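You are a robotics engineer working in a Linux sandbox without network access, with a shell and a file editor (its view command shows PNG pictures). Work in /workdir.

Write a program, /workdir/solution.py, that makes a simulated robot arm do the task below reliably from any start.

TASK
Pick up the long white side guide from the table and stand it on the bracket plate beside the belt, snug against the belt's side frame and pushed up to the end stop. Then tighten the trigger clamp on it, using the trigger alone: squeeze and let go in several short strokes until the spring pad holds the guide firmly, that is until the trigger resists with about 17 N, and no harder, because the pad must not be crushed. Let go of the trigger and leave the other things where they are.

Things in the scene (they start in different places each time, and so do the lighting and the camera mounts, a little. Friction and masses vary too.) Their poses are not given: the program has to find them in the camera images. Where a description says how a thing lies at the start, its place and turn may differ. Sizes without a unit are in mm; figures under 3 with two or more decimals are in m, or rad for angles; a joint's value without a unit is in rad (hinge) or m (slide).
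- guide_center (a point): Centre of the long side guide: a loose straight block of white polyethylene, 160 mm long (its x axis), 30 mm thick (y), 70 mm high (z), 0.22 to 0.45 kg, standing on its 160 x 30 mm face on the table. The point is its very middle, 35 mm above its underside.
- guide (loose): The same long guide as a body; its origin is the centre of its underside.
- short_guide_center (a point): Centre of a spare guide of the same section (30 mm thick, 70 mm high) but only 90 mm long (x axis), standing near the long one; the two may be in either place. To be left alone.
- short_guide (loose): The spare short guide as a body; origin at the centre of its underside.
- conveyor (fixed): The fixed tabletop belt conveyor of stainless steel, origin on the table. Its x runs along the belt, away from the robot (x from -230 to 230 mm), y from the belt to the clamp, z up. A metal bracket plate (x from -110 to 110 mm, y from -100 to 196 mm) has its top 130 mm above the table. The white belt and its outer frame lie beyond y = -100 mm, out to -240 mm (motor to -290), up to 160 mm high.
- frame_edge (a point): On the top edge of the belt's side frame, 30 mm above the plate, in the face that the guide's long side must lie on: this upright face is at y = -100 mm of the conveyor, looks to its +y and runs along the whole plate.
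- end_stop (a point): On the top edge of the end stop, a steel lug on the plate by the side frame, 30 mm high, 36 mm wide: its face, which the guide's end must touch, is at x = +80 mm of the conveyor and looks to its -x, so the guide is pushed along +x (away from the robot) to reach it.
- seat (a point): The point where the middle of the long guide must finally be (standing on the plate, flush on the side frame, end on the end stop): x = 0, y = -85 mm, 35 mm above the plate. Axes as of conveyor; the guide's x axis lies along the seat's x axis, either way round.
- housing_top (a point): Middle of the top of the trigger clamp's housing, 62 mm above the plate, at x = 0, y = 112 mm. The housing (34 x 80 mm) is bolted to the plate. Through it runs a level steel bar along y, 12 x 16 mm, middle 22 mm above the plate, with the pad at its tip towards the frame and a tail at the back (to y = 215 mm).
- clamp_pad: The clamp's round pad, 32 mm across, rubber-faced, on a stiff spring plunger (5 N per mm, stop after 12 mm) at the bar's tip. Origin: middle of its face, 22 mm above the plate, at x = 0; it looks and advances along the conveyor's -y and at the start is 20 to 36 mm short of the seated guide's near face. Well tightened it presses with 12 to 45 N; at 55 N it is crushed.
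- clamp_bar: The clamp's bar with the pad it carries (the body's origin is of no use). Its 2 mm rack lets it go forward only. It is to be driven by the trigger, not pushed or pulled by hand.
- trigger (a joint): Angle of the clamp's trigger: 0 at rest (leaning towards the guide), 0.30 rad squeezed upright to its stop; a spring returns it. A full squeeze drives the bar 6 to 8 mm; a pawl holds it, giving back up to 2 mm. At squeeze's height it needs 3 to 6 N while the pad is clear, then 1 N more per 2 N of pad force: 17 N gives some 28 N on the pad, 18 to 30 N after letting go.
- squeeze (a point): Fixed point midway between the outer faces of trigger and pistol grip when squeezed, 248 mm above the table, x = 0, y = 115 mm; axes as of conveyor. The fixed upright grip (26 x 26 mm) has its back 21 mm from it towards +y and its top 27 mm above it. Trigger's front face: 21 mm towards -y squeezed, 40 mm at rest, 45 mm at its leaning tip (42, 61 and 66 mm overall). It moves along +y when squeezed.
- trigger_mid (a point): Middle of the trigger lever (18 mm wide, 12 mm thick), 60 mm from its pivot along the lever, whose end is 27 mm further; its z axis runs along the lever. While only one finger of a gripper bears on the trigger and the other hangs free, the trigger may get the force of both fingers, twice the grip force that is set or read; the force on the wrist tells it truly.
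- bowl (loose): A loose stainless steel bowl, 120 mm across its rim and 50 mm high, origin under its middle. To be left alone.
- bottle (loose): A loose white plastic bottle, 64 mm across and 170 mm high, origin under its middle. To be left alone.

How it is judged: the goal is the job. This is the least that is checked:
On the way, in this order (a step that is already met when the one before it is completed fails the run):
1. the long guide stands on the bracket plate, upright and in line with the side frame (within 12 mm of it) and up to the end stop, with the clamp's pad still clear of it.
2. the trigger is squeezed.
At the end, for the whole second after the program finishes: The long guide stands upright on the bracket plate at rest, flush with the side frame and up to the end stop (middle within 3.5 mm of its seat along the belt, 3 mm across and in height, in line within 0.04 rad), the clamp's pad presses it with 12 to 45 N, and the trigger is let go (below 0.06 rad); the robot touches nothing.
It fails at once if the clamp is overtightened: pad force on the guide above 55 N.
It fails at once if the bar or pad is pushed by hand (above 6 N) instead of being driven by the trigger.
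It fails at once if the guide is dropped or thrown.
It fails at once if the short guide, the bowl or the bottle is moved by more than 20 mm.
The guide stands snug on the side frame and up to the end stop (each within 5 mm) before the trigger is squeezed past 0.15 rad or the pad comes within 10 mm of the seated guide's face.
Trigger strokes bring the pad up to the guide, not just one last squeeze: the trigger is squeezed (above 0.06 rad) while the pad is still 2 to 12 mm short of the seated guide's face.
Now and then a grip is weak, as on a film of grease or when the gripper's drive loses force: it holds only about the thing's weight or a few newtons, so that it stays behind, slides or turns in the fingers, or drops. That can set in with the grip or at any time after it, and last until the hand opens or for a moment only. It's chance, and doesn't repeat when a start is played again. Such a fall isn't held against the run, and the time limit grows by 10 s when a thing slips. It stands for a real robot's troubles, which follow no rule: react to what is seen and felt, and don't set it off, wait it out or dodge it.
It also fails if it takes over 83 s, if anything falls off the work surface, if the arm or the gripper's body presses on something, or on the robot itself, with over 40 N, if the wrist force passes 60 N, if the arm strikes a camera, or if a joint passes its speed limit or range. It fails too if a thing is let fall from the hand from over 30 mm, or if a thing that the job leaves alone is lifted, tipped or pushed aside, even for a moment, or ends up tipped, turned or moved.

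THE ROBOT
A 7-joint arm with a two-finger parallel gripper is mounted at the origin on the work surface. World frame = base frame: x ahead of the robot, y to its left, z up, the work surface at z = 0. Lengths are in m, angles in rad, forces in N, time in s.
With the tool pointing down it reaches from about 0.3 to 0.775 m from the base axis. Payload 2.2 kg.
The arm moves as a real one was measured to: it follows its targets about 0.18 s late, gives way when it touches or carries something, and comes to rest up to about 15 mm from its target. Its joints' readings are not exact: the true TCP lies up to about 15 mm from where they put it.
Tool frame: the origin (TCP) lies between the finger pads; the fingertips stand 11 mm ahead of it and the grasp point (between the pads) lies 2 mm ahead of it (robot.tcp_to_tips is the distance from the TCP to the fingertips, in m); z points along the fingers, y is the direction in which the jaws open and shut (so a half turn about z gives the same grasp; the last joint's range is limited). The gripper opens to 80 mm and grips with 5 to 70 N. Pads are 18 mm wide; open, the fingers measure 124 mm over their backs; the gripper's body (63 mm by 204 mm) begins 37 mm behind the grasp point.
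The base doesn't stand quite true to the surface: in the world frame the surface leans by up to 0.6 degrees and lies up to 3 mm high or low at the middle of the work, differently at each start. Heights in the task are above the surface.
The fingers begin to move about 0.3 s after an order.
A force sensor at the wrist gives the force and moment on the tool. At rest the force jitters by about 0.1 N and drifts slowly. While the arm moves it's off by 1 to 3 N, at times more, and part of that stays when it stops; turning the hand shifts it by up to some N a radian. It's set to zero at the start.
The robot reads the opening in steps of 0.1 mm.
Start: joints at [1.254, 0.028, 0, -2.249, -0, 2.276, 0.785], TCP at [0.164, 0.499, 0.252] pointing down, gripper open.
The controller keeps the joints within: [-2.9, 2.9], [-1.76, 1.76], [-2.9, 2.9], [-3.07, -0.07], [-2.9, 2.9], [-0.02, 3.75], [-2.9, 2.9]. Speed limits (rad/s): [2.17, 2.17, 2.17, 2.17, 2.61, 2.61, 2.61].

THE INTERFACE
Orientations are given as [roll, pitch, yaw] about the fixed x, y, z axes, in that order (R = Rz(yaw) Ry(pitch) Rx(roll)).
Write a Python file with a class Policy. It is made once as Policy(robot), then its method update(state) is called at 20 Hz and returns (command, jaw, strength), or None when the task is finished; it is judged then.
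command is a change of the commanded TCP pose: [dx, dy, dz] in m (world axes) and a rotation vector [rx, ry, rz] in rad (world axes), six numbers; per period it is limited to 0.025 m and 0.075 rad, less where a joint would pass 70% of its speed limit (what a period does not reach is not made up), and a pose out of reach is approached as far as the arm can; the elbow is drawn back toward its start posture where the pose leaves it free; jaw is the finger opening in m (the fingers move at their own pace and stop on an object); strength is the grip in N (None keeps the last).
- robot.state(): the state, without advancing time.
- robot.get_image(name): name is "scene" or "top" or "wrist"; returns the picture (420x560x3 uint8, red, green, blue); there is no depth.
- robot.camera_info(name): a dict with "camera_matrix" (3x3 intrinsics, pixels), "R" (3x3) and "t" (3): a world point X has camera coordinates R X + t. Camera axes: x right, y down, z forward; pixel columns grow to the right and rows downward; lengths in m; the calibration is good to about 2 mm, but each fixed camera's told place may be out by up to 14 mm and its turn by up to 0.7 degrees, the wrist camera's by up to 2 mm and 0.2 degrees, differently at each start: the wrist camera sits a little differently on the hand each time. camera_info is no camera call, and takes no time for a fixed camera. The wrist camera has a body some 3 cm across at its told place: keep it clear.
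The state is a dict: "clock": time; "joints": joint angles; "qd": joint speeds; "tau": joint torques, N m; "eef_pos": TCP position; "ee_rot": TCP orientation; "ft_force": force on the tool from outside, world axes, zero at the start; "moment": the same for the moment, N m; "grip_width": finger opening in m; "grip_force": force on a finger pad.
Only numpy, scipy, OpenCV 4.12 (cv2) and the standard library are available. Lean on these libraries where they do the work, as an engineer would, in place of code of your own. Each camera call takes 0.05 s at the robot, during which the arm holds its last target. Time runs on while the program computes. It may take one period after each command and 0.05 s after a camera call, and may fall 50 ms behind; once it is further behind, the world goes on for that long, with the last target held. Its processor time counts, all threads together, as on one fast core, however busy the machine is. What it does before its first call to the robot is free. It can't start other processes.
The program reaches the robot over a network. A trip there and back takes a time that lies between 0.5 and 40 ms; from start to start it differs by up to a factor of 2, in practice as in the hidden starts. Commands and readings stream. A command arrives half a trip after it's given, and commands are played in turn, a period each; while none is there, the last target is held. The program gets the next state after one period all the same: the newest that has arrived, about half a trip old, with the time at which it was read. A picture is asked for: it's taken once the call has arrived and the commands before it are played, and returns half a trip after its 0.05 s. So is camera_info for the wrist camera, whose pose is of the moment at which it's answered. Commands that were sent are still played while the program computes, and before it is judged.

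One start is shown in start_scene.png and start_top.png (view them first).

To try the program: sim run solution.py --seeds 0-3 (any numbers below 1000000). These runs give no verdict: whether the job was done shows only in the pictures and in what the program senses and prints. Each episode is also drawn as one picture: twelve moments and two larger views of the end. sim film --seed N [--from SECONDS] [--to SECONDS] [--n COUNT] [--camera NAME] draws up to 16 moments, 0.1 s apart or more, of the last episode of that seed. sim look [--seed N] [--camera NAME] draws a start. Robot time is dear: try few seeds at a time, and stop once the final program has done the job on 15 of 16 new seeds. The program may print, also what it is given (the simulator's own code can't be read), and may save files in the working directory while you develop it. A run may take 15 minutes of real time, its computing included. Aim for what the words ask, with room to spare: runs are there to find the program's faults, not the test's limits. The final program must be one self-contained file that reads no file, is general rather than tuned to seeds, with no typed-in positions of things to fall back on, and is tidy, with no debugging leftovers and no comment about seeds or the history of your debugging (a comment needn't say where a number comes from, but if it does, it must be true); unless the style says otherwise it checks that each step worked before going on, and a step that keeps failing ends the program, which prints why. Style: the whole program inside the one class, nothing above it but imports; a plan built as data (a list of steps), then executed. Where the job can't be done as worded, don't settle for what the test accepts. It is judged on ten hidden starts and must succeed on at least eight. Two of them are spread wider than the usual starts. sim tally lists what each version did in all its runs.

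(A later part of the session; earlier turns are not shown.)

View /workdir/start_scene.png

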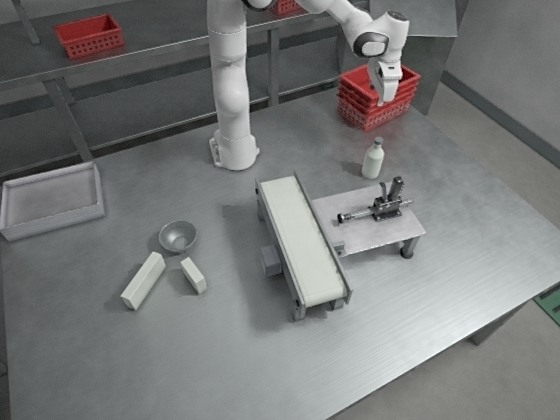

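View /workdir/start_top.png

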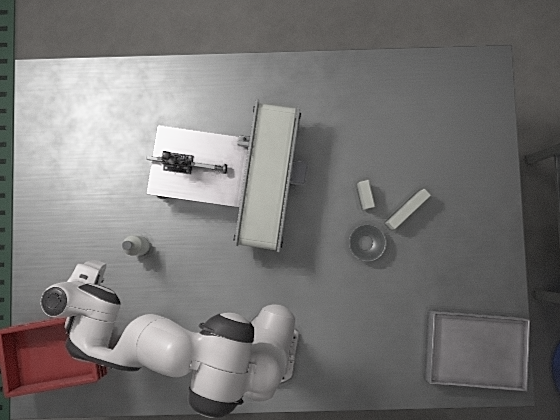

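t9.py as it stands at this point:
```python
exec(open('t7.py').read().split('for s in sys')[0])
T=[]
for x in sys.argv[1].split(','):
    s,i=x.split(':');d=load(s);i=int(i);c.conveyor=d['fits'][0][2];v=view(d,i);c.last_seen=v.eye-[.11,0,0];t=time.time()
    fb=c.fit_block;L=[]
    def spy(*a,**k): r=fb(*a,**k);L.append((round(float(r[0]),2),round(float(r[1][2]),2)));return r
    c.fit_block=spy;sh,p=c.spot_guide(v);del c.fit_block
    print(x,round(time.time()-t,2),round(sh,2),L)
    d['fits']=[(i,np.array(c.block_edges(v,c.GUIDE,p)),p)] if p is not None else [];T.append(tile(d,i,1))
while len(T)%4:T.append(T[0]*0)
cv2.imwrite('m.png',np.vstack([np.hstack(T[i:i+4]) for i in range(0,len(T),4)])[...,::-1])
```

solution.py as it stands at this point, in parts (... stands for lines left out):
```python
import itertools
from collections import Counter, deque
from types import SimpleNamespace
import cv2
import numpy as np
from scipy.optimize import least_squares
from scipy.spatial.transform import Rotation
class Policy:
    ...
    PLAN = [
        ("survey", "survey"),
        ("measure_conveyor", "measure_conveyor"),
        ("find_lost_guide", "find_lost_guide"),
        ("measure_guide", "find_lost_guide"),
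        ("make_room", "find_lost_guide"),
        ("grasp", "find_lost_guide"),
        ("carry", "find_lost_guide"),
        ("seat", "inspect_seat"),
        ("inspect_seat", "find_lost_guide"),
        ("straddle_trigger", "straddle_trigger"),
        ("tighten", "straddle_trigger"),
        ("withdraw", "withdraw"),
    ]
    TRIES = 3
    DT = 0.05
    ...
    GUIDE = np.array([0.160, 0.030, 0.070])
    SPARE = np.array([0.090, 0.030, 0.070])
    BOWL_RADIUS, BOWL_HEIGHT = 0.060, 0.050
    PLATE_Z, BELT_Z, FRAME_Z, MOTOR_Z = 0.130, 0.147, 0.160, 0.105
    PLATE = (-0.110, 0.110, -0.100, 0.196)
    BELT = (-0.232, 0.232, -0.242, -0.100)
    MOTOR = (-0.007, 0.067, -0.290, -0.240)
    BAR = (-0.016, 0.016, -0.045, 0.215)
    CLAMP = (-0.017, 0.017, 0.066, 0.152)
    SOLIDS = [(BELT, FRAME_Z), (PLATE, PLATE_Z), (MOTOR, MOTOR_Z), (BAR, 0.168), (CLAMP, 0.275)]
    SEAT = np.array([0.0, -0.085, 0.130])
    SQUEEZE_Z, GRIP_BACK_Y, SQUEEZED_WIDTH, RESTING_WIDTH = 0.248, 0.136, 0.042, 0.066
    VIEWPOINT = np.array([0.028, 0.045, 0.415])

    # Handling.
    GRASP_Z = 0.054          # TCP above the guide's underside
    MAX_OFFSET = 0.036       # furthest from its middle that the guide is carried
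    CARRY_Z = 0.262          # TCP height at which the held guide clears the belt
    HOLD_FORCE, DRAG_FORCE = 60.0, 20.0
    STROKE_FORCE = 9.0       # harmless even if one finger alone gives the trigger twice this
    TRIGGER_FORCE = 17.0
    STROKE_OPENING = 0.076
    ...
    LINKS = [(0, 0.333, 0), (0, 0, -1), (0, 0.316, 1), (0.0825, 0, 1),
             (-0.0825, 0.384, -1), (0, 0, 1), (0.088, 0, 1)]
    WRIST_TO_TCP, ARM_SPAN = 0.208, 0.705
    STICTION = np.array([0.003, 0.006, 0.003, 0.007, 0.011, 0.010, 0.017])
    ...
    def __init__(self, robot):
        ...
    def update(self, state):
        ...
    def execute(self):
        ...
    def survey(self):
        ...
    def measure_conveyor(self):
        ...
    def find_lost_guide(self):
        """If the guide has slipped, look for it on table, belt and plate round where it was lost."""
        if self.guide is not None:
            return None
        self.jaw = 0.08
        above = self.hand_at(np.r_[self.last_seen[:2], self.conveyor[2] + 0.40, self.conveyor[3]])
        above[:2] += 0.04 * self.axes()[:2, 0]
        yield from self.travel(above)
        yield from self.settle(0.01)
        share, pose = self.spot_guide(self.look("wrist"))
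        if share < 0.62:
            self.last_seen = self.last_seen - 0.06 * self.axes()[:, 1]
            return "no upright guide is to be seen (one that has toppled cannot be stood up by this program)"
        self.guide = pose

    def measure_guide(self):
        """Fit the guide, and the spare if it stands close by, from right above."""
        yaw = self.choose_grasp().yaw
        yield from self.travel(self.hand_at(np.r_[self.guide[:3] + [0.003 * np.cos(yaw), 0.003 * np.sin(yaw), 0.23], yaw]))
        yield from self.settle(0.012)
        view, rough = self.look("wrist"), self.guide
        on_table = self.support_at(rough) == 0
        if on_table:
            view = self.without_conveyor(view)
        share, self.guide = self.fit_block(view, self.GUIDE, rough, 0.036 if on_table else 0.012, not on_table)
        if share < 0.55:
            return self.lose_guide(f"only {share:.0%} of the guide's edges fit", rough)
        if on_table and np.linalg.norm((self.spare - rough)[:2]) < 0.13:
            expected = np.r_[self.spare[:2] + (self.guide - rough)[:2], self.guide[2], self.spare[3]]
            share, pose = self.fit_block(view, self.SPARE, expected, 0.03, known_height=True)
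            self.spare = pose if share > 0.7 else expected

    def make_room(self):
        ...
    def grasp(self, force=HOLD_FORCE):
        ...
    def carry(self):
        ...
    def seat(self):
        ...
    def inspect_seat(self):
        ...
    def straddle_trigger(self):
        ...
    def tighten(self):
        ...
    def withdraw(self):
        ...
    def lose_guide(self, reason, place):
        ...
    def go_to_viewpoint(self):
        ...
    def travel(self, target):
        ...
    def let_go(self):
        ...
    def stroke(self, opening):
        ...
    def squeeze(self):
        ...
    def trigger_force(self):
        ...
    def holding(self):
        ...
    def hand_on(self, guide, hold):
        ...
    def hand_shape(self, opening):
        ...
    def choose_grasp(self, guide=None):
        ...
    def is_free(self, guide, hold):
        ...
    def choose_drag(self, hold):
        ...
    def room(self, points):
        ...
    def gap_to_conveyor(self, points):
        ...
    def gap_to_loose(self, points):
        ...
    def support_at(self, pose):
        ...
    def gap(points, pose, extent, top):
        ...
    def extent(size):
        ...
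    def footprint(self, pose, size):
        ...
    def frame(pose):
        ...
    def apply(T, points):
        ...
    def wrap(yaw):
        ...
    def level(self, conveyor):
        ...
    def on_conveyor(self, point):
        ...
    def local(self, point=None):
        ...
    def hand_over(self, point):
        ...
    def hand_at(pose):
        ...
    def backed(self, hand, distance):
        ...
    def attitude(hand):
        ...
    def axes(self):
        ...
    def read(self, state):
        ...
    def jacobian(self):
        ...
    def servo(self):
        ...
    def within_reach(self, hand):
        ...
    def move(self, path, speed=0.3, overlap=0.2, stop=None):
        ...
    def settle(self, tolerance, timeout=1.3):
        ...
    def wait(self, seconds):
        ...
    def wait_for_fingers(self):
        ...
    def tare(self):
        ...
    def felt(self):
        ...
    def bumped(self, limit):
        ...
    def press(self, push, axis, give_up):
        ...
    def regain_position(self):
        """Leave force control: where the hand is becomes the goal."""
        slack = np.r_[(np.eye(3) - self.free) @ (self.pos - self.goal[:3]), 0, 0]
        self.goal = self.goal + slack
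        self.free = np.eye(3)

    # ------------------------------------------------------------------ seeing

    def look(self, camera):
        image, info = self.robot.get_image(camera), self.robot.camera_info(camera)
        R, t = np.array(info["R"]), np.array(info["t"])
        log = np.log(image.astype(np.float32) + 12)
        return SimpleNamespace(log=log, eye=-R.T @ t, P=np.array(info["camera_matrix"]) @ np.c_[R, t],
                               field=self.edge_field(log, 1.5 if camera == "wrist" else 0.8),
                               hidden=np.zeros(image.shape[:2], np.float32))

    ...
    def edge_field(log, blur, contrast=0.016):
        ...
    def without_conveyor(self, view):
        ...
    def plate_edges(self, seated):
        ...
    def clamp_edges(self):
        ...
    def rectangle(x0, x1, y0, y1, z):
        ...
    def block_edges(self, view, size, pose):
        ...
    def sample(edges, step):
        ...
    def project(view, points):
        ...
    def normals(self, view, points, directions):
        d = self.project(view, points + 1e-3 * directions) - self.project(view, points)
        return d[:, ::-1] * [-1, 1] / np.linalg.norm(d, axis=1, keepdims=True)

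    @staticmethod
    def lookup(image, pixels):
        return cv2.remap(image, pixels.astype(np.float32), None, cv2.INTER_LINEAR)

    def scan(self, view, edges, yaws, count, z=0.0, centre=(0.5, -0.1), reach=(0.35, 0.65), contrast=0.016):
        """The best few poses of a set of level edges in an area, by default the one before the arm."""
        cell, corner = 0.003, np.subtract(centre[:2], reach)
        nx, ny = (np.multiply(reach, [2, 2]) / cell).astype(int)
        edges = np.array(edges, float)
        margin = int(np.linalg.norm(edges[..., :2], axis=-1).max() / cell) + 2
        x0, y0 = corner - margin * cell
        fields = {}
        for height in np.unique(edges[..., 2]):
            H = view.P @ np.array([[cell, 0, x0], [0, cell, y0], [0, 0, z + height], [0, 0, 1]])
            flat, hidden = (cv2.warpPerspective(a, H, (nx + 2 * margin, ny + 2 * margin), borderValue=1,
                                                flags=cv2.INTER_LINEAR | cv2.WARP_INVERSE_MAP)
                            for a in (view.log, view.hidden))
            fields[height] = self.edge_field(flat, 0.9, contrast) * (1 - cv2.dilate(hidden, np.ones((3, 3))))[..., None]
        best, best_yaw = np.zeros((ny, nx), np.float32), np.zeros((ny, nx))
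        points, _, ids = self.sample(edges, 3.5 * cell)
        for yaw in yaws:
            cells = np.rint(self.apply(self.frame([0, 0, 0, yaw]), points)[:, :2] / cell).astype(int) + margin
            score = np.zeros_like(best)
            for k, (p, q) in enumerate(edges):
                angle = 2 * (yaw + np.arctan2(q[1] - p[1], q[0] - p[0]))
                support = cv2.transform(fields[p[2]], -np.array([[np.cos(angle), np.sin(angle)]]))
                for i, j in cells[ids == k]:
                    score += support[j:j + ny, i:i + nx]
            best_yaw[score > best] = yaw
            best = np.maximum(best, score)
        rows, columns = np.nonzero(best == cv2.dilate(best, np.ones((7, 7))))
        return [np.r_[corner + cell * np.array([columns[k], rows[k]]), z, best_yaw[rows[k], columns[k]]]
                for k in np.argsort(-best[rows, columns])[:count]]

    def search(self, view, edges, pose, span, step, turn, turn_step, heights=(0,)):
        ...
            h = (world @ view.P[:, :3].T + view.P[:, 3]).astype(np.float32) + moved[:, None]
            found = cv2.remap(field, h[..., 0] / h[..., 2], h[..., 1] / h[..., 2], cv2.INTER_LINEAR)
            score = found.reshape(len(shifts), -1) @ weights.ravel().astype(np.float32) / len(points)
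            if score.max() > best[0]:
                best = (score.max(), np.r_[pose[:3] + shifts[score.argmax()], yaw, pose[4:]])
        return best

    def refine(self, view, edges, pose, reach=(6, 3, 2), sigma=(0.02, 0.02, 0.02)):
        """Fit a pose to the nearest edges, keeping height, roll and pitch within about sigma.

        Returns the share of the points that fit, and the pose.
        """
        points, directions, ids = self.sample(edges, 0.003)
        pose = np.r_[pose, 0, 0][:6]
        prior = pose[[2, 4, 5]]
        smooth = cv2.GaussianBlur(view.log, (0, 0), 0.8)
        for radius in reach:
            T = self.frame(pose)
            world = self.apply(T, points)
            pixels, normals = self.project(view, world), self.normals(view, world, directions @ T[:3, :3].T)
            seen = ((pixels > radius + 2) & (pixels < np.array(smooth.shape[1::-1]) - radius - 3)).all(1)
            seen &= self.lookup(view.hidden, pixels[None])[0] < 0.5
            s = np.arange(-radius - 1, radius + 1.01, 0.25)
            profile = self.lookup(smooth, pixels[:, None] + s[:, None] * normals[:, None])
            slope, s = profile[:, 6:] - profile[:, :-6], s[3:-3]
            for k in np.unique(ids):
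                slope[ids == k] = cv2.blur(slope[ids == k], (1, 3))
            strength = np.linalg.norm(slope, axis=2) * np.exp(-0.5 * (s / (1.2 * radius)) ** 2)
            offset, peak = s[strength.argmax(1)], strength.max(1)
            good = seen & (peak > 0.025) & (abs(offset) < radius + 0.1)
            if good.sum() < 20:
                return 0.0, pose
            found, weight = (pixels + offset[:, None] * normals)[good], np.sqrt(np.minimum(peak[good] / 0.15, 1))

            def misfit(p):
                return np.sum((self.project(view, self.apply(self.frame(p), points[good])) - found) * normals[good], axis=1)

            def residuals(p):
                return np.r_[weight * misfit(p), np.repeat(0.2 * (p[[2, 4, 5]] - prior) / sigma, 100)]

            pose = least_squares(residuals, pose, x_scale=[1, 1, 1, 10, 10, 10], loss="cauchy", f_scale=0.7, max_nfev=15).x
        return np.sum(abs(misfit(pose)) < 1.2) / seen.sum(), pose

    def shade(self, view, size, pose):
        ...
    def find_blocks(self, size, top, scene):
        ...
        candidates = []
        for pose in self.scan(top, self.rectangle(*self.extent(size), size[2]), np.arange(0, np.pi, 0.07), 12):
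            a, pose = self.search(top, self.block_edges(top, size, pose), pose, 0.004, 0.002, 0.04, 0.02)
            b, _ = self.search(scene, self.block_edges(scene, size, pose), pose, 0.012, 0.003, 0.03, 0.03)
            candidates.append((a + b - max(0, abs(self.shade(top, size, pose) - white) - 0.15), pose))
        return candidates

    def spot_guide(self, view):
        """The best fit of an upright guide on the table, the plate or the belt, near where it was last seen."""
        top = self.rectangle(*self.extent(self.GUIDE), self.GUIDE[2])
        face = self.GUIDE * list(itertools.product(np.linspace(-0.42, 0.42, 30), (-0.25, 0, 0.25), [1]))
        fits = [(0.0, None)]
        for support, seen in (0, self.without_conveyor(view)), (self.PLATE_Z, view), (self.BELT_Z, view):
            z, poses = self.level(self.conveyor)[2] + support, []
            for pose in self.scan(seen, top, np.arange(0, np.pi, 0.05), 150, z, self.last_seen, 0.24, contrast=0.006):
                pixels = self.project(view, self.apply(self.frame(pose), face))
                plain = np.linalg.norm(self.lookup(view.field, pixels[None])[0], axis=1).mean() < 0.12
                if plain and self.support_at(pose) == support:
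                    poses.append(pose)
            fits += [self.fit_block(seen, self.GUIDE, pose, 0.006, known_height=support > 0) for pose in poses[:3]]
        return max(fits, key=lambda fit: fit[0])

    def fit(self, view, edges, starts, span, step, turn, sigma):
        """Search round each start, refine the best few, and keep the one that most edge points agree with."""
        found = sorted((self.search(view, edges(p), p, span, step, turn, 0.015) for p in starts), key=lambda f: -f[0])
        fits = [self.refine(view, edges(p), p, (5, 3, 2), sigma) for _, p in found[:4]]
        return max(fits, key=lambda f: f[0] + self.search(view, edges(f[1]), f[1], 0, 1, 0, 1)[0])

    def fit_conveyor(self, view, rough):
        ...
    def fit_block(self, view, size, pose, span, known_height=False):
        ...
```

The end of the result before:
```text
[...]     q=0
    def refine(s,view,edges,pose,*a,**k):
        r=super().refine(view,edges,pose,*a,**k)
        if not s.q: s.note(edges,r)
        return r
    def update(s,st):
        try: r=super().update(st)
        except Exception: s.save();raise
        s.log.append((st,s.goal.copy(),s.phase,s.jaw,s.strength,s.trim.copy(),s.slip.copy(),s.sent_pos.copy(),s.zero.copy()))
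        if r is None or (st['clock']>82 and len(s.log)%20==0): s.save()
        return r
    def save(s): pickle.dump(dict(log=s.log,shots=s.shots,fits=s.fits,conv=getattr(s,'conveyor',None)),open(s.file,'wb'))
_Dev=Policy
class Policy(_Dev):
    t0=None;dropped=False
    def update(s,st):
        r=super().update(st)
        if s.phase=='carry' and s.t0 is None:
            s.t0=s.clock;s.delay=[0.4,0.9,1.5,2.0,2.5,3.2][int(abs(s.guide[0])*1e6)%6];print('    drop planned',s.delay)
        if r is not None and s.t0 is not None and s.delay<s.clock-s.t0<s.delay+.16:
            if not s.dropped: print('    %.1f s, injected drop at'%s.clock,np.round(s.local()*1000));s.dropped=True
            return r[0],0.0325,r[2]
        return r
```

```bash
cd /workdir && sed -n 680,760p solution.py; cat t7.py
```

```bash
cd /workdir && OMP_NUM_THREADS=1 python3 t9.py 120:4,120:7,121:4,122:4,123:4,124:4,125:4,73:5,100:2,101:2,105:2,108:2
```

View /workdir/m.png

```text
    @staticmethod
    def edge_field(log, blur, contrast=0.016):
        """Per pixel (cos, sin) of twice the edge normal's angle, fading where contrast is low."""
        smooth = cv2.GaussianBlur(log, (0, 0), blur)
        gx, gy = cv2.Sobel(smooth, -1, 1, 0, scale=1 / 8), cv2.Sobel(smooth, -1, 0, 1, scale=1 / 8)
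        xx, yy, xy = (cv2.transform(a, np.full((1, 3), 1 / 3)) for a in (gx * gx, gy * gy, gx * gy))
        norm = xx + yy + (contrast / blur) ** 2
        return np.dstack([(xx - yy) / norm, 2 * xy / norm])

    def without_conveyor(self, view):
        """The view with those pixels marked as hidden where the conveyor covers the table."""
        T, hidden = self.frame(self.conveyor), view.hidden.copy()
        for extent, heights in [(self.BELT, (0.11, self.FRAME_Z)), (self.PLATE, (self.PLATE_Z,)),
                                (self.MOTOR, (0.05, self.MOTOR_Z))]:
            grid = itertools.product(np.linspace(*extent[:2], 5), np.linspace(*extent[2:], 5), heights)
            points = self.apply(T, list(grid))
            points = points[points @ view.P[2, :3] + view.P[2, 3] > 0.03]
            if len(points):
                cv2.fillConvexPoly(hidden, cv2.convexHull(np.rint(self.project(view, points)).astype(np.int32)), 1)
        hidden = cv2.dilate(hidden, np.ones((5, 5)))
        return SimpleNamespace(**{**vars(view), "hidden": hidden, "field": view.field * (1 - hidden[..., None])})

    def plate_edges(self, seated):
        """Edges seen from the viewpoint: plate, clamp's foot, pistol grip's top, side frame, end stop."""
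        near, far, inner, outer = self.PLATE
        z, top = self.PLATE_Z, self.FRAME_Z
        clamp = [((0.030, 0.067, 0.135), (0.030, 0.157, 0.135)),
                 ((0.030, 0.067, 0.135), (0.008, 0.067, 0.135)), ((0.030, 0.157, 0.135), (0.015, 0.157, 0.135)),
                 ((-0.012, 0.115, 0.274), (-0.012, 0.131, 0.274)), ((-0.008, 0.135, 0.273), (0.008, 0.135, 0.273))]
        edges = [((near, inner + 0.02, z), (near, outer, z)), ((far, -0.050, z), (far, outer, z)),
                 ((near, outer, z), (-0.025, outer, z)), ((0.005, outer, z), (far, outer, z))]
        edges += 3 * clamp      # dark on steel: the surest edges, so they count three times
        if not seated:
            edges += [((near, inner, z), (0.075, inner, z)), ((0.080, inner, top), (0.080, -0.064, top)),
                      ((near, inner, top), (0.075, inner, top)), ((near, -0.108, top), (far, -0.108, top))]
        return edges

    def clamp_edges(self):
        """Edges seen from just above the trigger: clamp's foot, pistol grip, trigger's tip, plate."""
        return self.plate_edges(seated=True)[2:] + [
            ((-0.110, -0.060, self.PLATE_Z), (-0.110, 0.060, self.PLATE_Z)),
            ((-0.006, 0.068, 0.271), (0.006, 0.068, 0.271))]

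    @staticmethod
    def rectangle(x0, x1, y0, y1, z):
        corners = [(x0, y0, z), (x1, y0, z), (x1, y1, z), (x0, y1, z)]
        return list(zip(corners, corners[1:] + corners[:1]))

    def block_edges(self, view, size, pose):
        """A block's outline (origin under its middle), and the edges between faces that are well in view."""
        eye = self.apply(np.linalg.inv(self.frame(pose)), view.eye)
        bounds = np.array([size * [-0.5, -0.5, 0], size * [0.5, 0.5, 1]])
        facing = np.array([bounds[0] - eye, eye - bounds[1]]) / np.linalg.norm(eye)
        edges = []
        for k, a, b in itertools.product(range(3), (0, 1), (0, 1)):
            i, j = (k + 1) % 3, (k + 2) % 3
            less, more = sorted([facing[a, i], facing[b, j]])
            if less > 0.08 or (less <= 0 and more > (0.08 if k == 2 else 0)):
                edge = bounds.copy()
                edge[:, i], edge[:, j] = bounds[a, i], bounds[b, j]
                edges += [edge] * (3 if k == 1 and size[1] < size[2] else 1)    # the short ends fix the length
        return edges

    @staticmethod
    def sample(edges, step):
        """Points along edges, with the direction and the number of the edge at each."""
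        edges = np.array(edges, float)
        spans = edges[:, 1] - edges[:, 0]
        lengths = np.linalg.norm(spans, axis=1)
        counts = np.maximum(2, np.rint(lengths / step)).astype(int)
        ids = np.repeat(np.arange(len(edges)), counts)
        u = np.concatenate([(np.arange(n) + 0.5) / n for n in counts])
        return edges[ids, 0] + u[:, None] * spans[ids], (spans / lengths[:, None])[ids], ids

    @staticmethod
    def project(view, points):
        h = points @ view.P[:, :3].T + view.P[:, 3]
        return h[..., :2] / h[..., 2:]

    def normals(self, view, points, directions):
        d = self.project(view, points + 1e-3 * directions) - self.project(view, points)
from show import *
import time
np.set_printoptions(precision=1,suppress=True,linewidth=200)
class R:
    def get_image(s,n): return s.x[1]
    def camera_info(s,n): return s.x[2]
c.robot=R();rng=np.random.default_rng(0)
def view(d,i): c.robot.x=d['shots'][i];return c.look('wrist')
for s in sys.argv[1].split(','):
    d=load(s);j,e,p=d['fits'][0];v=view(d,j);t=time.time()
    r=[c.fit_conveyor(v,p[:4]+rng.uniform(-1,1,4)*[.03,.03,0,.03]) for _ in range(4)];t=(time.time()-t)/4
    P=np.array([np.r_[c.level(x[1]),x[1][4:]] for x in r]);print(s,'conv',np.round([x[0] for x in r],2)*100,P[0]*1000,'spread',np.ptp(P,axis=0)*1000,round(t,2));c.conveyor=r[0][1]
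    for j,e,p in d['fits'][1:]:
        if abs(np.abs(e[...,0]).max()-.08)<1e-6 and np.abs(e[...,1]).max()<.02:
            v=view(d,j);tb=p[2]<.06;t=time.time()
            if tb: c.hide_conveyor(v)
            r=[c.fit_block(v,c.GUIDE,(p[:4] if tb else c.on_conveyor(c.SEAT))+rng.uniform(-1,1,4)*[.015,.015,0,.03],.036 if tb else .024,not tb) for _ in range(4)];t=(time.time()-t)/4
            P=np.array([x[1] for x in r]);print('   ',j,'guide',np.round([x[0] for x in r],2)*100,P[0]*1000 if tb else (c.local(P[0][:3])-c.SEAT)*1000,'spread',np.ptp(P,axis=0)*1000,round(t,2))
```

```text
120:4 0.71 0.51 [(0.0, 0.0), (0.0, 0.01), (0.18, 0.01), (0.33, 0.13), (0.51, 0.15), (0.34, 0.15), (0.0, 0.15)]
120:7 0.83 0.56 [(0.2, -0.0), (0.0, 0.0), (0.0, 0.01), (0.47, 0.13), (0.56, 0.13), (0.5, 0.13), (0.28, 0.15), (0.38, 0.15), (0.47, 0.15)]
121:4 1.07 0.81 [(0.42, 0.01), (0.59, 0.02), (0.74, 0.01), (0.81, 0.14), (0.35, 0.14), (0.39, 0.14), (0.0, 0.16), (0.36, 0.16), (0.33, 0.16)]
122:4 1.11 0.69 [(0.59, 0.0), (0.22, -0.0), (0.33, 0.01), (0.31, 0.14), (0.23, 0.14), (0.19, 0.14), (0.69, 0.16), (0.37, 0.16), (0.0, 0.16)]
123:4 1.1 0.76 [(0.68, 0.01), (0.62, 0.02), (0.59, 0.01), (0.49, 0.14), (0.76, 0.16), (0.63, 0.16), (0.32, 0.16)]
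124:4 1.18 0.83 [(0.3, 0.01), (0.31, -0.0), (0.25, 0.01), (0.49, 0.14), (0.41, 0.14), (0.46, 0.14), (0.83, 0.15), (0.28, 0.15), (0.22, 0.15)]
125:4 0.9 0.69 [(0.49, 0.01), (0.24, 0.01), (0.31, 0.0), (0.69, 0.16), (0.46, 0.16), (0.42, 0.16)]
73:5 1.05 1.0 [(1.0, 0.01), (0.17, 0.01), (0.16, 0.0), (0.43, 0.16), (0.19, 0.16), (0.2, 0.16)]
100:2 0.8 0.6 [(0.0, 0.01), (0.0, 0.01), (0.0, 0.01), (0.6, 0.14), (0.43, 0.15), (0.25, 0.15), (0.18, 0.15)]
101:2 0.8 0.61 [(0.34, 0.01), (0.34, 0.01), (0.0, -0.0), (0.61, 0.14), (0.49, 0.14), (0.15, 0.16), (0.47, 0.16), (0.0, 0.16)]
105:2 1.16 0.74 [(0.61, 0.02), (0.68, 0.02), (0.74, 0.01), (0.41, 0.14), (0.24, 0.16), (0.28, 0.16), (0.27, 0.16)]
108:2 1.16 0.7 [(0.61, 0.01), (0.7, 0.01), (0.51, 0.01), (0.54, 0.14), (0.4, 0.14), (0.41, 0.14), (0.45, 0.16), (0.23, 0.16), (0.0, 0.16)]
```

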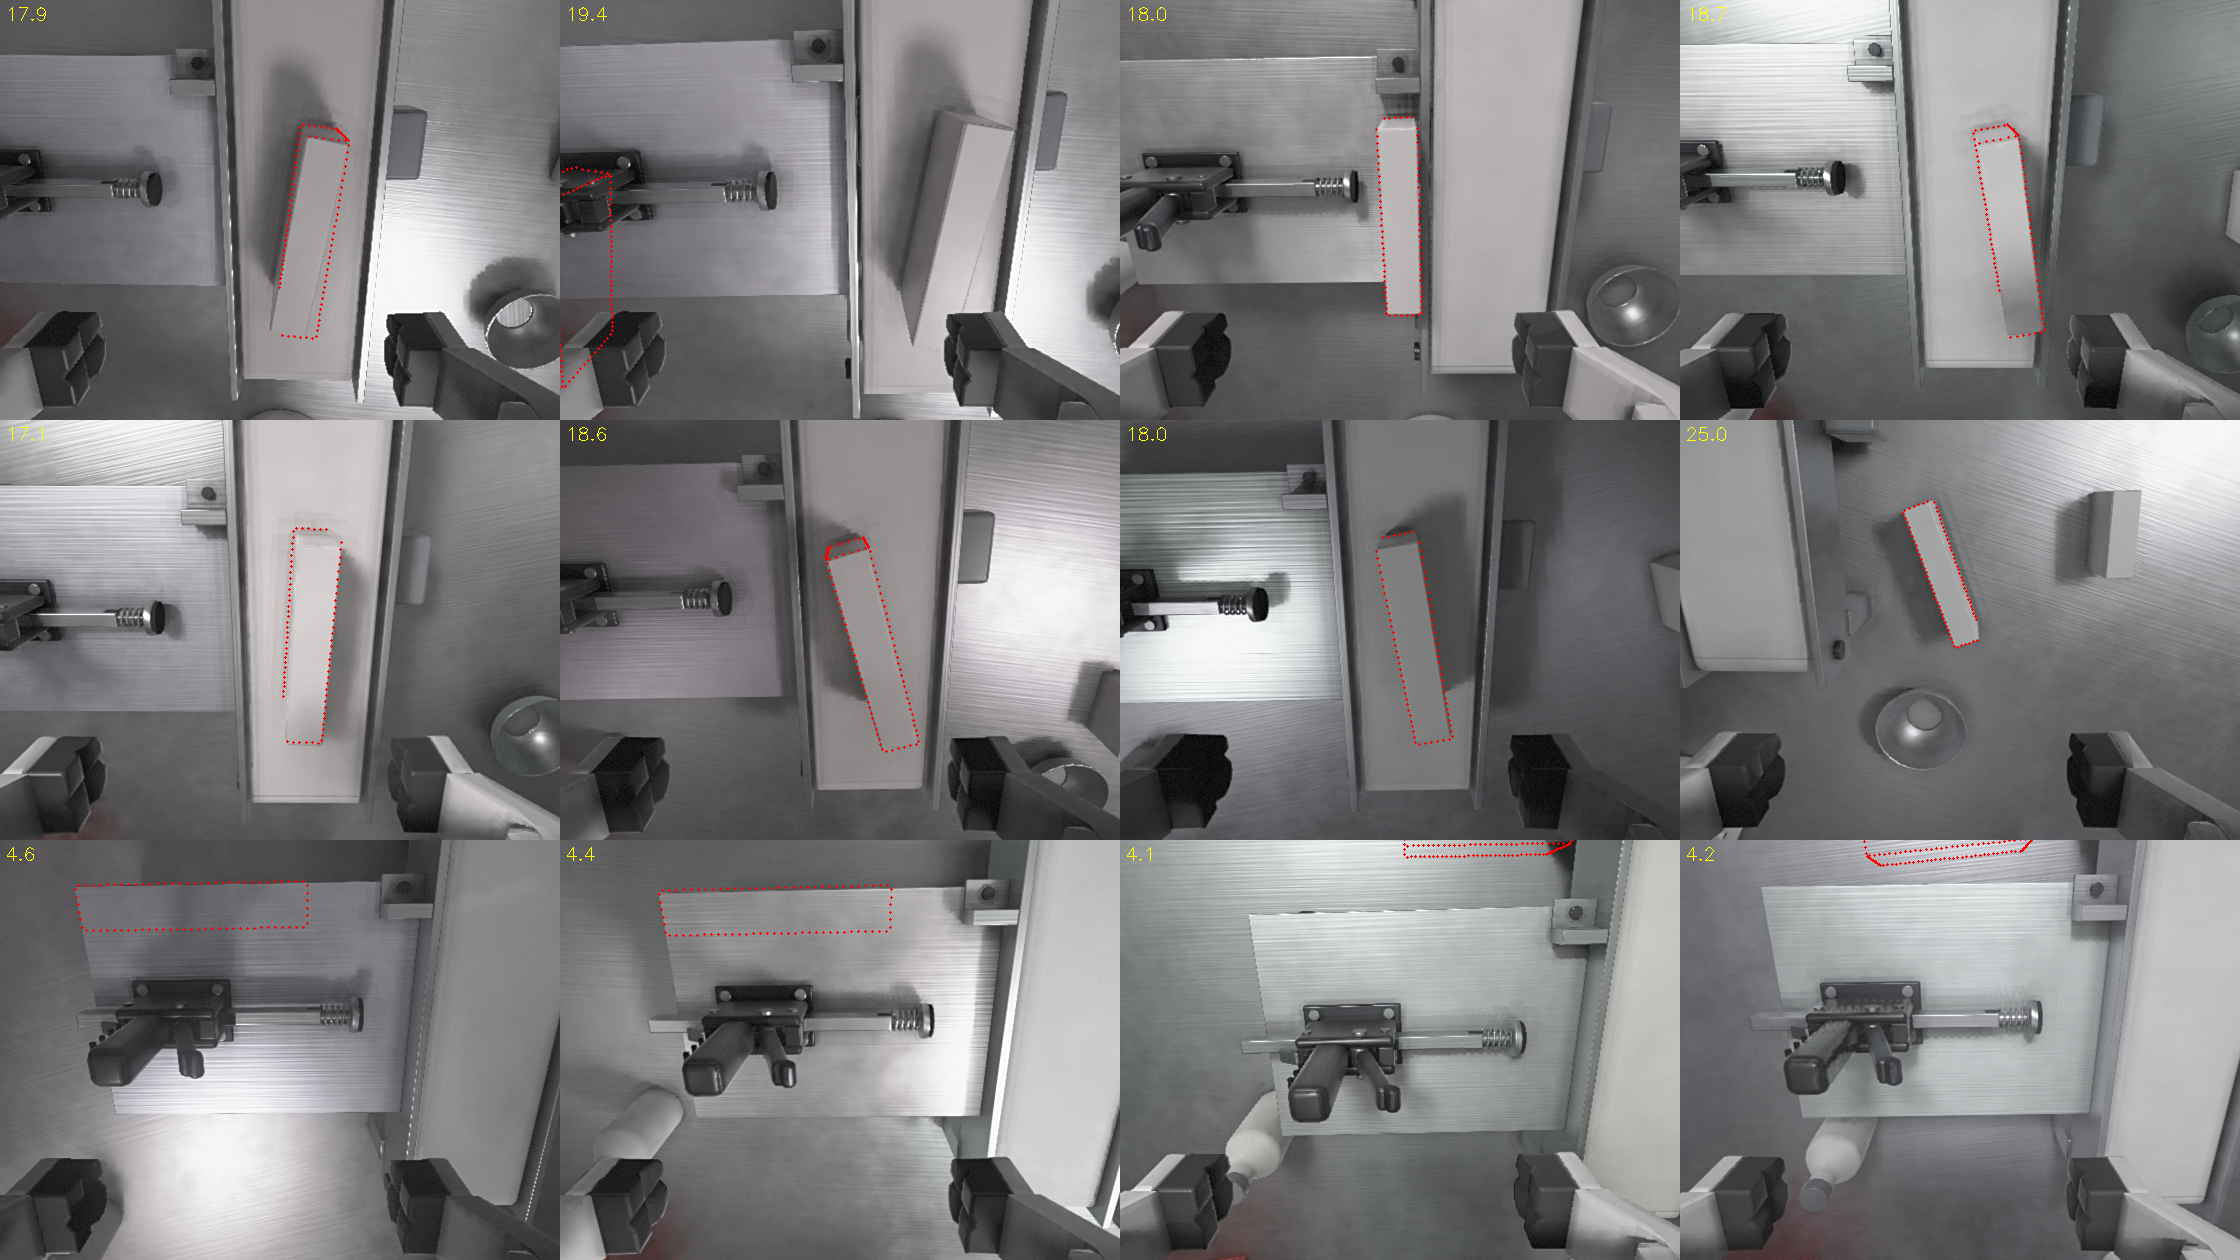

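```bash
cd /workdir && cat > t10.py <<'E'
exec(open('t7.py').read().split('for s in sys')[0])
import itertools
from types import SimpleNamespace
np.set_printoptions(precision=2)
T=[]
def spot(self,view):
    top = self.rectangle(*self.extent(self.GUIDE), self.GUIDE[2])
    face = self.GUIDE * list(itertools.product(np.linspace(-0.42, 0.42, 30), (-0.25, 0, 0.25), [1]))
    view=SimpleNamespace(**{**vars(view),'field':self.edge_field(view.log,1.2,0.006)})
    out=[]
    for support, seen in (0, self.without_conveyor(view)), (self.PLATE_Z, view), (self.BELT_Z, view):
        z, poses = self.level(self.conveyor)[2] + support, []
        for pose in self.scan(seen, top, np.arange(0, np.pi, 0.05), 150, z, self.last_seen, 0.24, contrast=0.006):
            pixels = self.project(view, self.apply(self.frame(pose), face))
            inside=((pixels>8)&(pixels<np.array(view.log.shape[1::-1])-8)).all()
            plain = np.linalg.norm(self.lookup(view.field, pixels[None])[0], axis=1).mean()
            if inside and plain<.4 and self.support_at(pose) == support:
                poses.append(pose)
        for pose in poses[:3]:
            sh,p=self.fit_block(seen, self.GUIDE, pose, 0.006, known_height=support > 0)
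            pixels = self.project(view, self.apply(self.frame(p), face))
            plain = np.linalg.norm(self.lookup(view.field, pixels[None])[0], axis=1).mean()
            sides=[self.search(seen,[e],p,0,1,0,1)[0] for e in top]
            sc=self.search(seen,self.block_edges(seen,self.GUIDE,p),p,0,1,0,1)[0]
            out.append((sc-plain,sh,plain,sc,np.array(sides),support,p))
    return sorted(out,key=lambda o:-o[0])
for x in sys.argv[1].split(','):
    s,i=x.split(':');d=load(s);i=int(i);c.conveyor=d['fits'][0][2];v=view(d,i);c.last_seen=v.eye-[.11,0,0];t=time.time()
    o=spot(c,v);print(x,round(time.time()-t,2))
    for a in o[:3]: print('   ',np.array(a[:4]),a[4],a[5])
    d['fits']=[(i,np.array(c.block_edges(v,c.GUIDE,o[0][-1])),o[0][-1])] if o else [];T.append(tile(d,i,1))
while len(T)%4:T.append(T[0]*0)
cv2.imwrite('m.png',np.vstack([np.hstack(T[i:i+4]) for i in range(0,len(T),4)])[...,::-1])
E
OMP_NUM_THREADS=1 python3 t10.py 120:4,120:7,121:4,122:4,123:4,124:4,125:4,73:5,100:2,101:2,105:2,108:2
```

View /workdir/m.png

```text
120:4 0.74
    [0.43 0.63 0.09 0.53] [ 0.43  0.41  0.88 -0.06] 0.147
    [0.12 0.36 0.21 0.33] [ 0.1  -0.13  0.27  0.89] 0.147
    [0.02 0.   0.28 0.31] [0.15 0.04 0.19 0.4 ] 0
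120:7 0.82
    [0.07 0.51 0.34 0.41] [ 0.7   0.08 -0.02  0.99] 0.13
    [0.05 0.28 0.25 0.3 ] [ 0.78 -0.24  0.39 -0.04] 0.147
    [0.   0.   0.24 0.24] [0.21 0.18 0.4  0.31] 0
121:4 1.29
    [0.82 0.81 0.09 0.91] [0.98 0.71 0.83 0.97] 0.13
    [0.36 0.28 0.07 0.43] [-0.04 -0.06  0.9  -0.16] 0.147
    [0.03 0.4  0.32 0.34] [ 0.6  -0.18  0.28  1.  ] 0
122:4 1.19
    [0.26 0.37 0.08 0.35] [ 0.83  1.    0.01 -0.2 ] 0.147
    [0.15 0.69 0.3  0.45] [0.96 0.03 0.55 0.78] 0.147
    [0.03 0.37 0.39 0.42] [ 0.81 -0.33  0.17  0.94] 0.13
123:4 1.04
    [0.41 0.79 0.18 0.59] [0.82 0.12 0.98 0.64] 0.147
    [0.11 0.52 0.37 0.48] [0.34 0.42 0.31 0.93] 0.13
    [0.01 0.   0.   0.01] [0. 0. 0. 0.] 0.147
124:4 1.08
    [0.57 0.83 0.11 0.68] [0.52 0.95 0.8  0.32] 0.147
    [0.07 0.21 0.3  0.37] [ 0.96 -0.37  0.16  0.37] 0.147
    [0.01 0.51 0.4  0.42] [ 0.22 -0.43  0.98  0.98] 0.13
125:4 0.97
    [0.57 0.69 0.11 0.67] [0.86 0.48 0.91 0.05] 0.147
    [0.09 0.65 0.44 0.53] [ 0.26 -0.64  0.74  0.71] 0.147
    [0.01 0.49 0.25 0.26] [0.17 0.61 0.16 0.4 ] 0
73:5 0.92
    [0.91 1.   0.08 0.99] [0.77 0.98 1.   0.99] 0
    [0.02 0.13 0.13 0.15] [-0.1   0.03 -0.03  0.94] 0.147
    [-0.06  0.28  0.27  0.2 ] [ 0.93 -0.3  -0.06  0.61] 0.147
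100:2 0.94
    [0.13 0.49 0.35 0.48] [0.81 0.6  0.33 0.03] 0.13
    [0.11 0.43 0.26 0.37] [ 0.93  0.79  0.11 -0.21] 0.147
    [0.08 0.6  0.4  0.48] [ 0.8   0.98  0.37 -0.38] 0.13
101:2 1.1
    [0.13 0.42 0.05 0.19] [ 0.01 -0.09  0.44 -0.  ] 0.147
    [0.06 0.43 0.27 0.33] [ 0.78 -0.11  0.19  0.99] 0.13
    [0.06 0.16 0.05 0.11] [ 0.    0.    0.01 -0.03] 0.147
105:2 1.23
    [0.02 0.31 0.16 0.18] [-0.03 -0.27  0.37  0.03] 0.147
    [0.02 0.51 0.37 0.39] [0.27 0.76 0.55 0.01] 0.13
    [-0.    0.28  0.17  0.17] [ 0.02 -0.36  0.36 -0.01] 0.147
108:2 1.35
    [0.13 0.59 0.34 0.47] [ 0.27  0.98  0.54 -0.11] 0.13
    [0.04 0.52 0.28 0.32] [-0.06  0.07  0.97  0.85] 0.13
    [0.03 0.08 0.06 0.09] [ 0.01  0.   -0.   -0.01] 0.147
```

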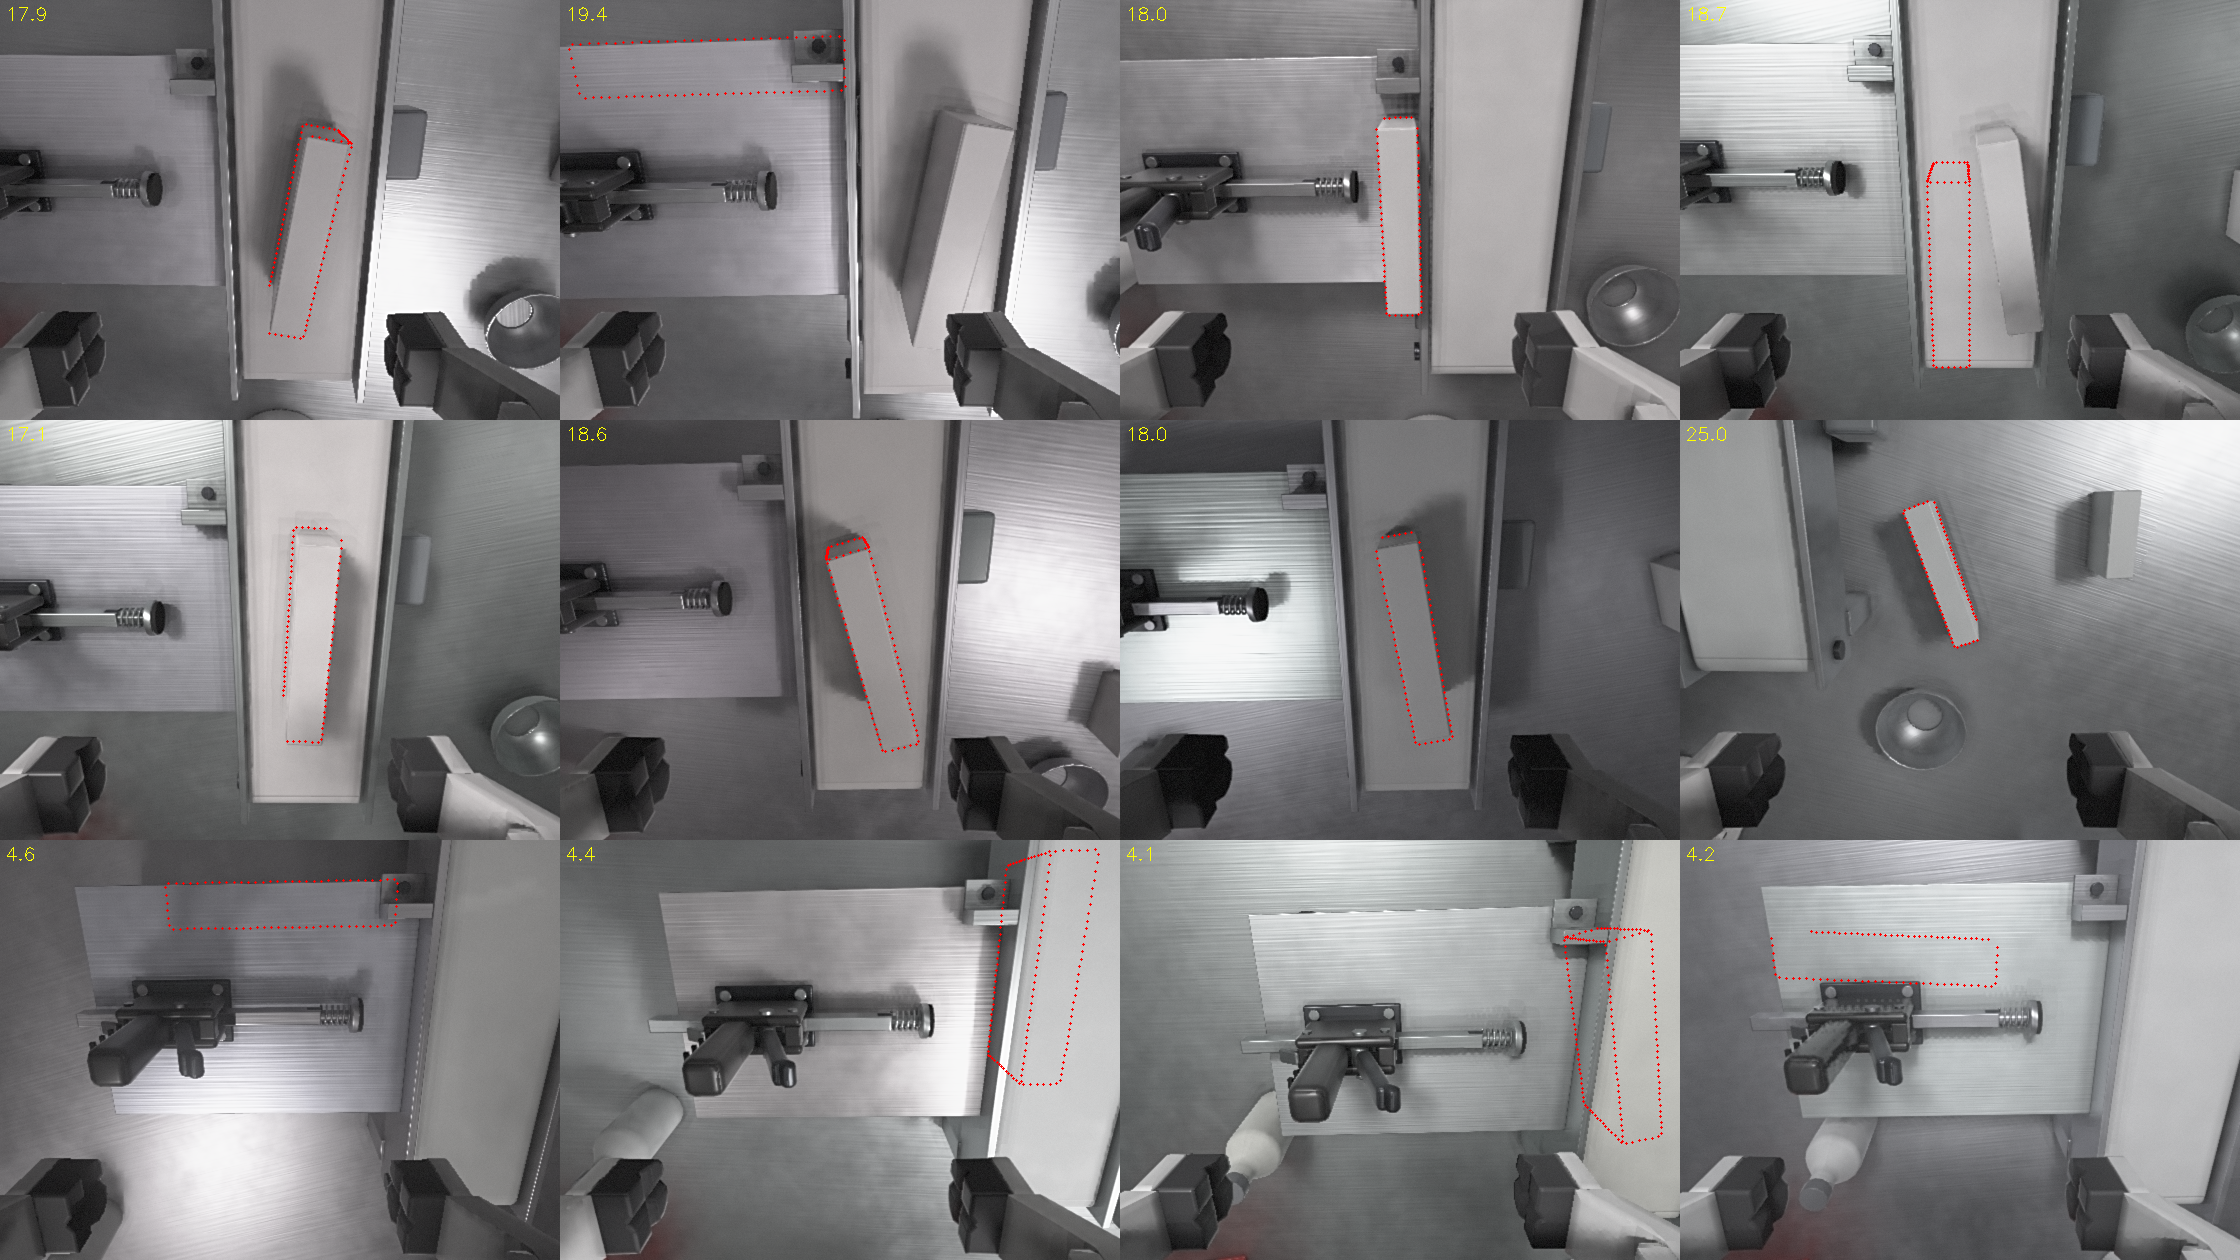

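```bash
cd /workdir && cat > edit7.py <<'E'
s=open('solution.py').read()
a=s.index('    def spot_guide(');b=s.index('    def fit(self, view, edges, starts')
s=s[:a]+'''    def texture(self, view, pose):
        """How busy the guide's top would look at a pose: 0 if plain, 1 if all edges or not wholly in view."""
        face = self.GUIDE * list(itertools.product(np.linspace(-0.42, 0.42, 30), (-0.25, 0, 0.25), [1]))
        pixels = self.project(view, self.apply(self.frame(pose), face))
        if not self.in_picture(view, pixels, 8).all():
            return 1.0
        return np.linalg.norm(self.lookup(view.field, pixels[None])[0], axis=1).mean()

    def spot_guide(self, view):
        """The score and pose of the likeliest upright guide near where it was last seen."""
        top = self.rectangle(*self.extent(self.GUIDE), self.GUIDE[2])
        fits = [(0.0, None)]
        for support, seen in (0, self.without_conveyor(view)), (self.PLATE_Z, view), (self.BELT_Z, view):
            z = self.level(self.conveyor)[2] + support
            poses = self.scan(seen, top, np.arange(0, np.pi, 0.05), 150, z, self.last_seen, 0.24, self.FAINT)
            poses = [p for p in poses if self.support_at(p) == support and self.texture(view, p) < 0.4]
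            for rough in poses[:3]:
                share, pose = self.fit_block(seen, self.GUIDE, rough, 0.006, known_height=support > 0)
                edge_score = self.score(seen, self.block_edges(seen, self.GUIDE, pose), pose)
                fits.append((share + edge_score - self.texture(view, pose), pose))
        return max(fits, key=lambda fit: fit[0])

'''+s[b:]
def rep(a,b):
    global s
    assert s.count(a)==1,a
    s=s.replace(a,b)
rep("f[0] + self.search(view, edges(f[1]), f[1], 0, 1, 0, 1)[0])","f[0] + self.score(view, edges(f[1]), f[1]))")
rep('''    def refine(self, view''','''    def score(self, view, edges, pose):
        return self.search(view, edges, pose, 0, 1, 0, 1)[0]

    def refine(self, view''')
rep('''            seen = ((pixels > radius + 2) & (pixels < np.array(smooth.shape[1::-1]) - radius - 3)).all(1)
            seen &= self.lookup(view.hidden, pixels[None])[0] < 0.5
''','''            seen = self.in_picture(view, pixels, radius + 2) & (self.lookup(view.hidden, pixels[None])[0] < 0.5)
''')
rep('''    def normals(self''','''    @staticmethod
    def in_picture(view, pixels, margin):
        return ((pixels > margin) & (pixels < np.array(view.log.shape[1::-1]) - margin - 1)).all(1)

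    def normals(self''')
rep('def look(self, camera):','def look(self, camera, contrast=CLEAR):')
rep('1.5 if camera == "wrist" else 0.8)','1.5 if camera == "wrist" else 0.8, contrast)')
rep('def edge_field(log, blur, contrast=0.016)','def edge_field(log, blur, contrast)')
rep('reach=(0.35, 0.65), contrast=0.016)','reach=(0.35, 0.65), contrast=CLEAR)')
rep('''    # Handling.''','''    # Least contrast of an edge, in log brightness: as a rule, and for the white guide on the white belt.
    CLEAR, FAINT = 0.016, 0.0065

    # Handling.''')
rep('''        share, pose = self.spot_guide(self.look("wrist"))
        if share < 0.62:''','''        score, pose = self.spot_guide(self.look("wrist", self.FAINT))
        if score < 0.78:''')
rep('''        view, rough = self.look("wrist"), self.guide
        on_table = self.support_at(rough) == 0
        if on_table:
            view = self.without_conveyor(view)
        share, self.guide = self.fit_block(view, self.GUIDE, rough, 0.036 if on_table else 0.012, not on_table)
        if share < 0.55:''','''        rough, on_table = self.guide, self.support_at(self.guide) == 0
        view = self.without_conveyor(self.look("wrist")) if on_table else self.look("wrist", self.FAINT)
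        share, self.guide = self.fit_block(view, self.GUIDE, rough, 0.036 if on_table else 0.012, not on_table)
        if share < (0.55 if on_table else 0.4):''')
open('solution.py','w').write(s)
E
cp solution.py bak_before7.py; python3 edit7.py
sed -i 's/v=view(d,i);c.last_seen/c.robot.x=d["shots"][i];v=c.look("wrist",c.FAINT);c.last_seen/' t9.py
OMP_NUM_THREADS=1 python3 t9.py 120:4,120:7,121:4,122:4,123:4,124:4,125:4,73:5,100:2,101:2,105:2,108:2 | cut -c1-20; head -20 show.py; cat t4.py | head -30
```

```text
120:4 1.0 1.13 [(0.1
120:7 0.93 0.62 [(0.
121:4 1.14 1.63 [(0.
122:4 1.3 0.85 [(0.2
123:4 1.0 0.93 [(0.1
124:4 1.09 1.39 [(0.
125:4 1.09 1.28 [(0.
73:5 1.04 1.91 [(1.0
100:2 0.94 0.75 [(0.
101:2 1.1 0.71 [(0.3
105:2 1.23 0.49 [(0.
108:2 1.16 0.66 [(0.
import pickle,sys,numpy as np,cv2
from solution import Policy
def load(s): return pickle.load(open(f'data/seed_{s}.pkl','rb'))
c=Policy.__new__(Policy)
def tile(d,i,k=1.5):
    n,im,ci,t=d['shots'][i];im=cv2.resize(im,None,fx=k,fy=k,interpolation=cv2.INTER_CUBIC)
    class V: P=np.array(ci['camera_matrix'])@np.c_[ci['R'],ci['t']]
    for j,e,p in d['fits']:
        if j==i:
            for u in c.project(V,c.apply(c.frame(p),c.sample(e,.005)[0])): cv2.circle(im,tuple(np.rint((u+.5)*k-.5).astype(int)),1,(255,0,0),-1)
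    cv2.putText(im,'%.1f'%t,(5,20),0,.6,(255,255,0));return im
if __name__=='__main__':
    k=float(sys.argv[2]) if len(sys.argv)>2 else 1;T=[]
    for s in sys.argv[1].split(','):
        d=load(s);T+=[tile(d,i,k) for i,x in enumerate(d['shots']) if x[0]=='wrist']
    n=4 if k<=1 else 3
    while len(T)%n:T.append(T[0]*0)
    cv2.imwrite('m.png',np.vstack([np.hstack(T[i:i+n]) for i in range(0,len(T),n)])[...,::-1])
import pickle,time,sys,numpy as np,cv2
from solution import Policy
np.set_printoptions(precision=3,suppress=True,linewidth=170)
class R:
    def __init__(s,d): s.d=d
    def state(s): return dict(clock=0,joints=np.zeros(7),qd=np.zeros(7),eef_pos=[.16,.5,.25],ee_rot=[np.pi,0,1.25],grip_width=.08,grip_force=0,ft_force=np.zeros(3))
    def get_image(s,n): return s.d[n][0]
    def camera_info(s,n): return s.d[n][1]
tiles=[]
for s in range(80):
    d=pickle.load(open(f'data/start_{s:03d}.pkl','rb'));c=Policy(R(d));t=time.time();list(c.survey());t=time.time()-t
    t1=time.time();g=c.choose_grasp();t1=time.time()-t1
    if abs(g.offset)>.005 or g.room<.012 or g.opening<.05 or g.lean or s<2: print(s,round(t,2),round(t1,2),c.local(c.guide[:3]),{k:round(float(v),3) for k,v in vars(g).items()},c.is_free(c.guide,g) or c.choose_drag(g))
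    v=c.look('top');im=d['top'][0].copy()
    for e,p,col in (c.block_edges(v,c.GUIDE,c.guide),c.guide,(255,0,0)),(c.block_edges(v,c.SPARE,c.spare),c.spare,(0,255,0)),(c.rectangle(-.01,.01,-.01,.01,.05),c.bowl,(0,0,255)):
        for u in np.rint(c.project(v,c.apply(c.frame(p),c.sample(e,.006)[0]))).astype(int): im[np.clip(u[1],0,419),np.clip(u[0],0,559)]=col
    im=im[90:290,270:480].copy();cv2.putText(im,str(s),(170,15),0,.5,(255,255,0));tiles.append(im)
cv2.imwrite('m.png',np.vstack([np.hstack(tiles[i*10:i*10+10]) for i in range(8)])[...,::-1])
```

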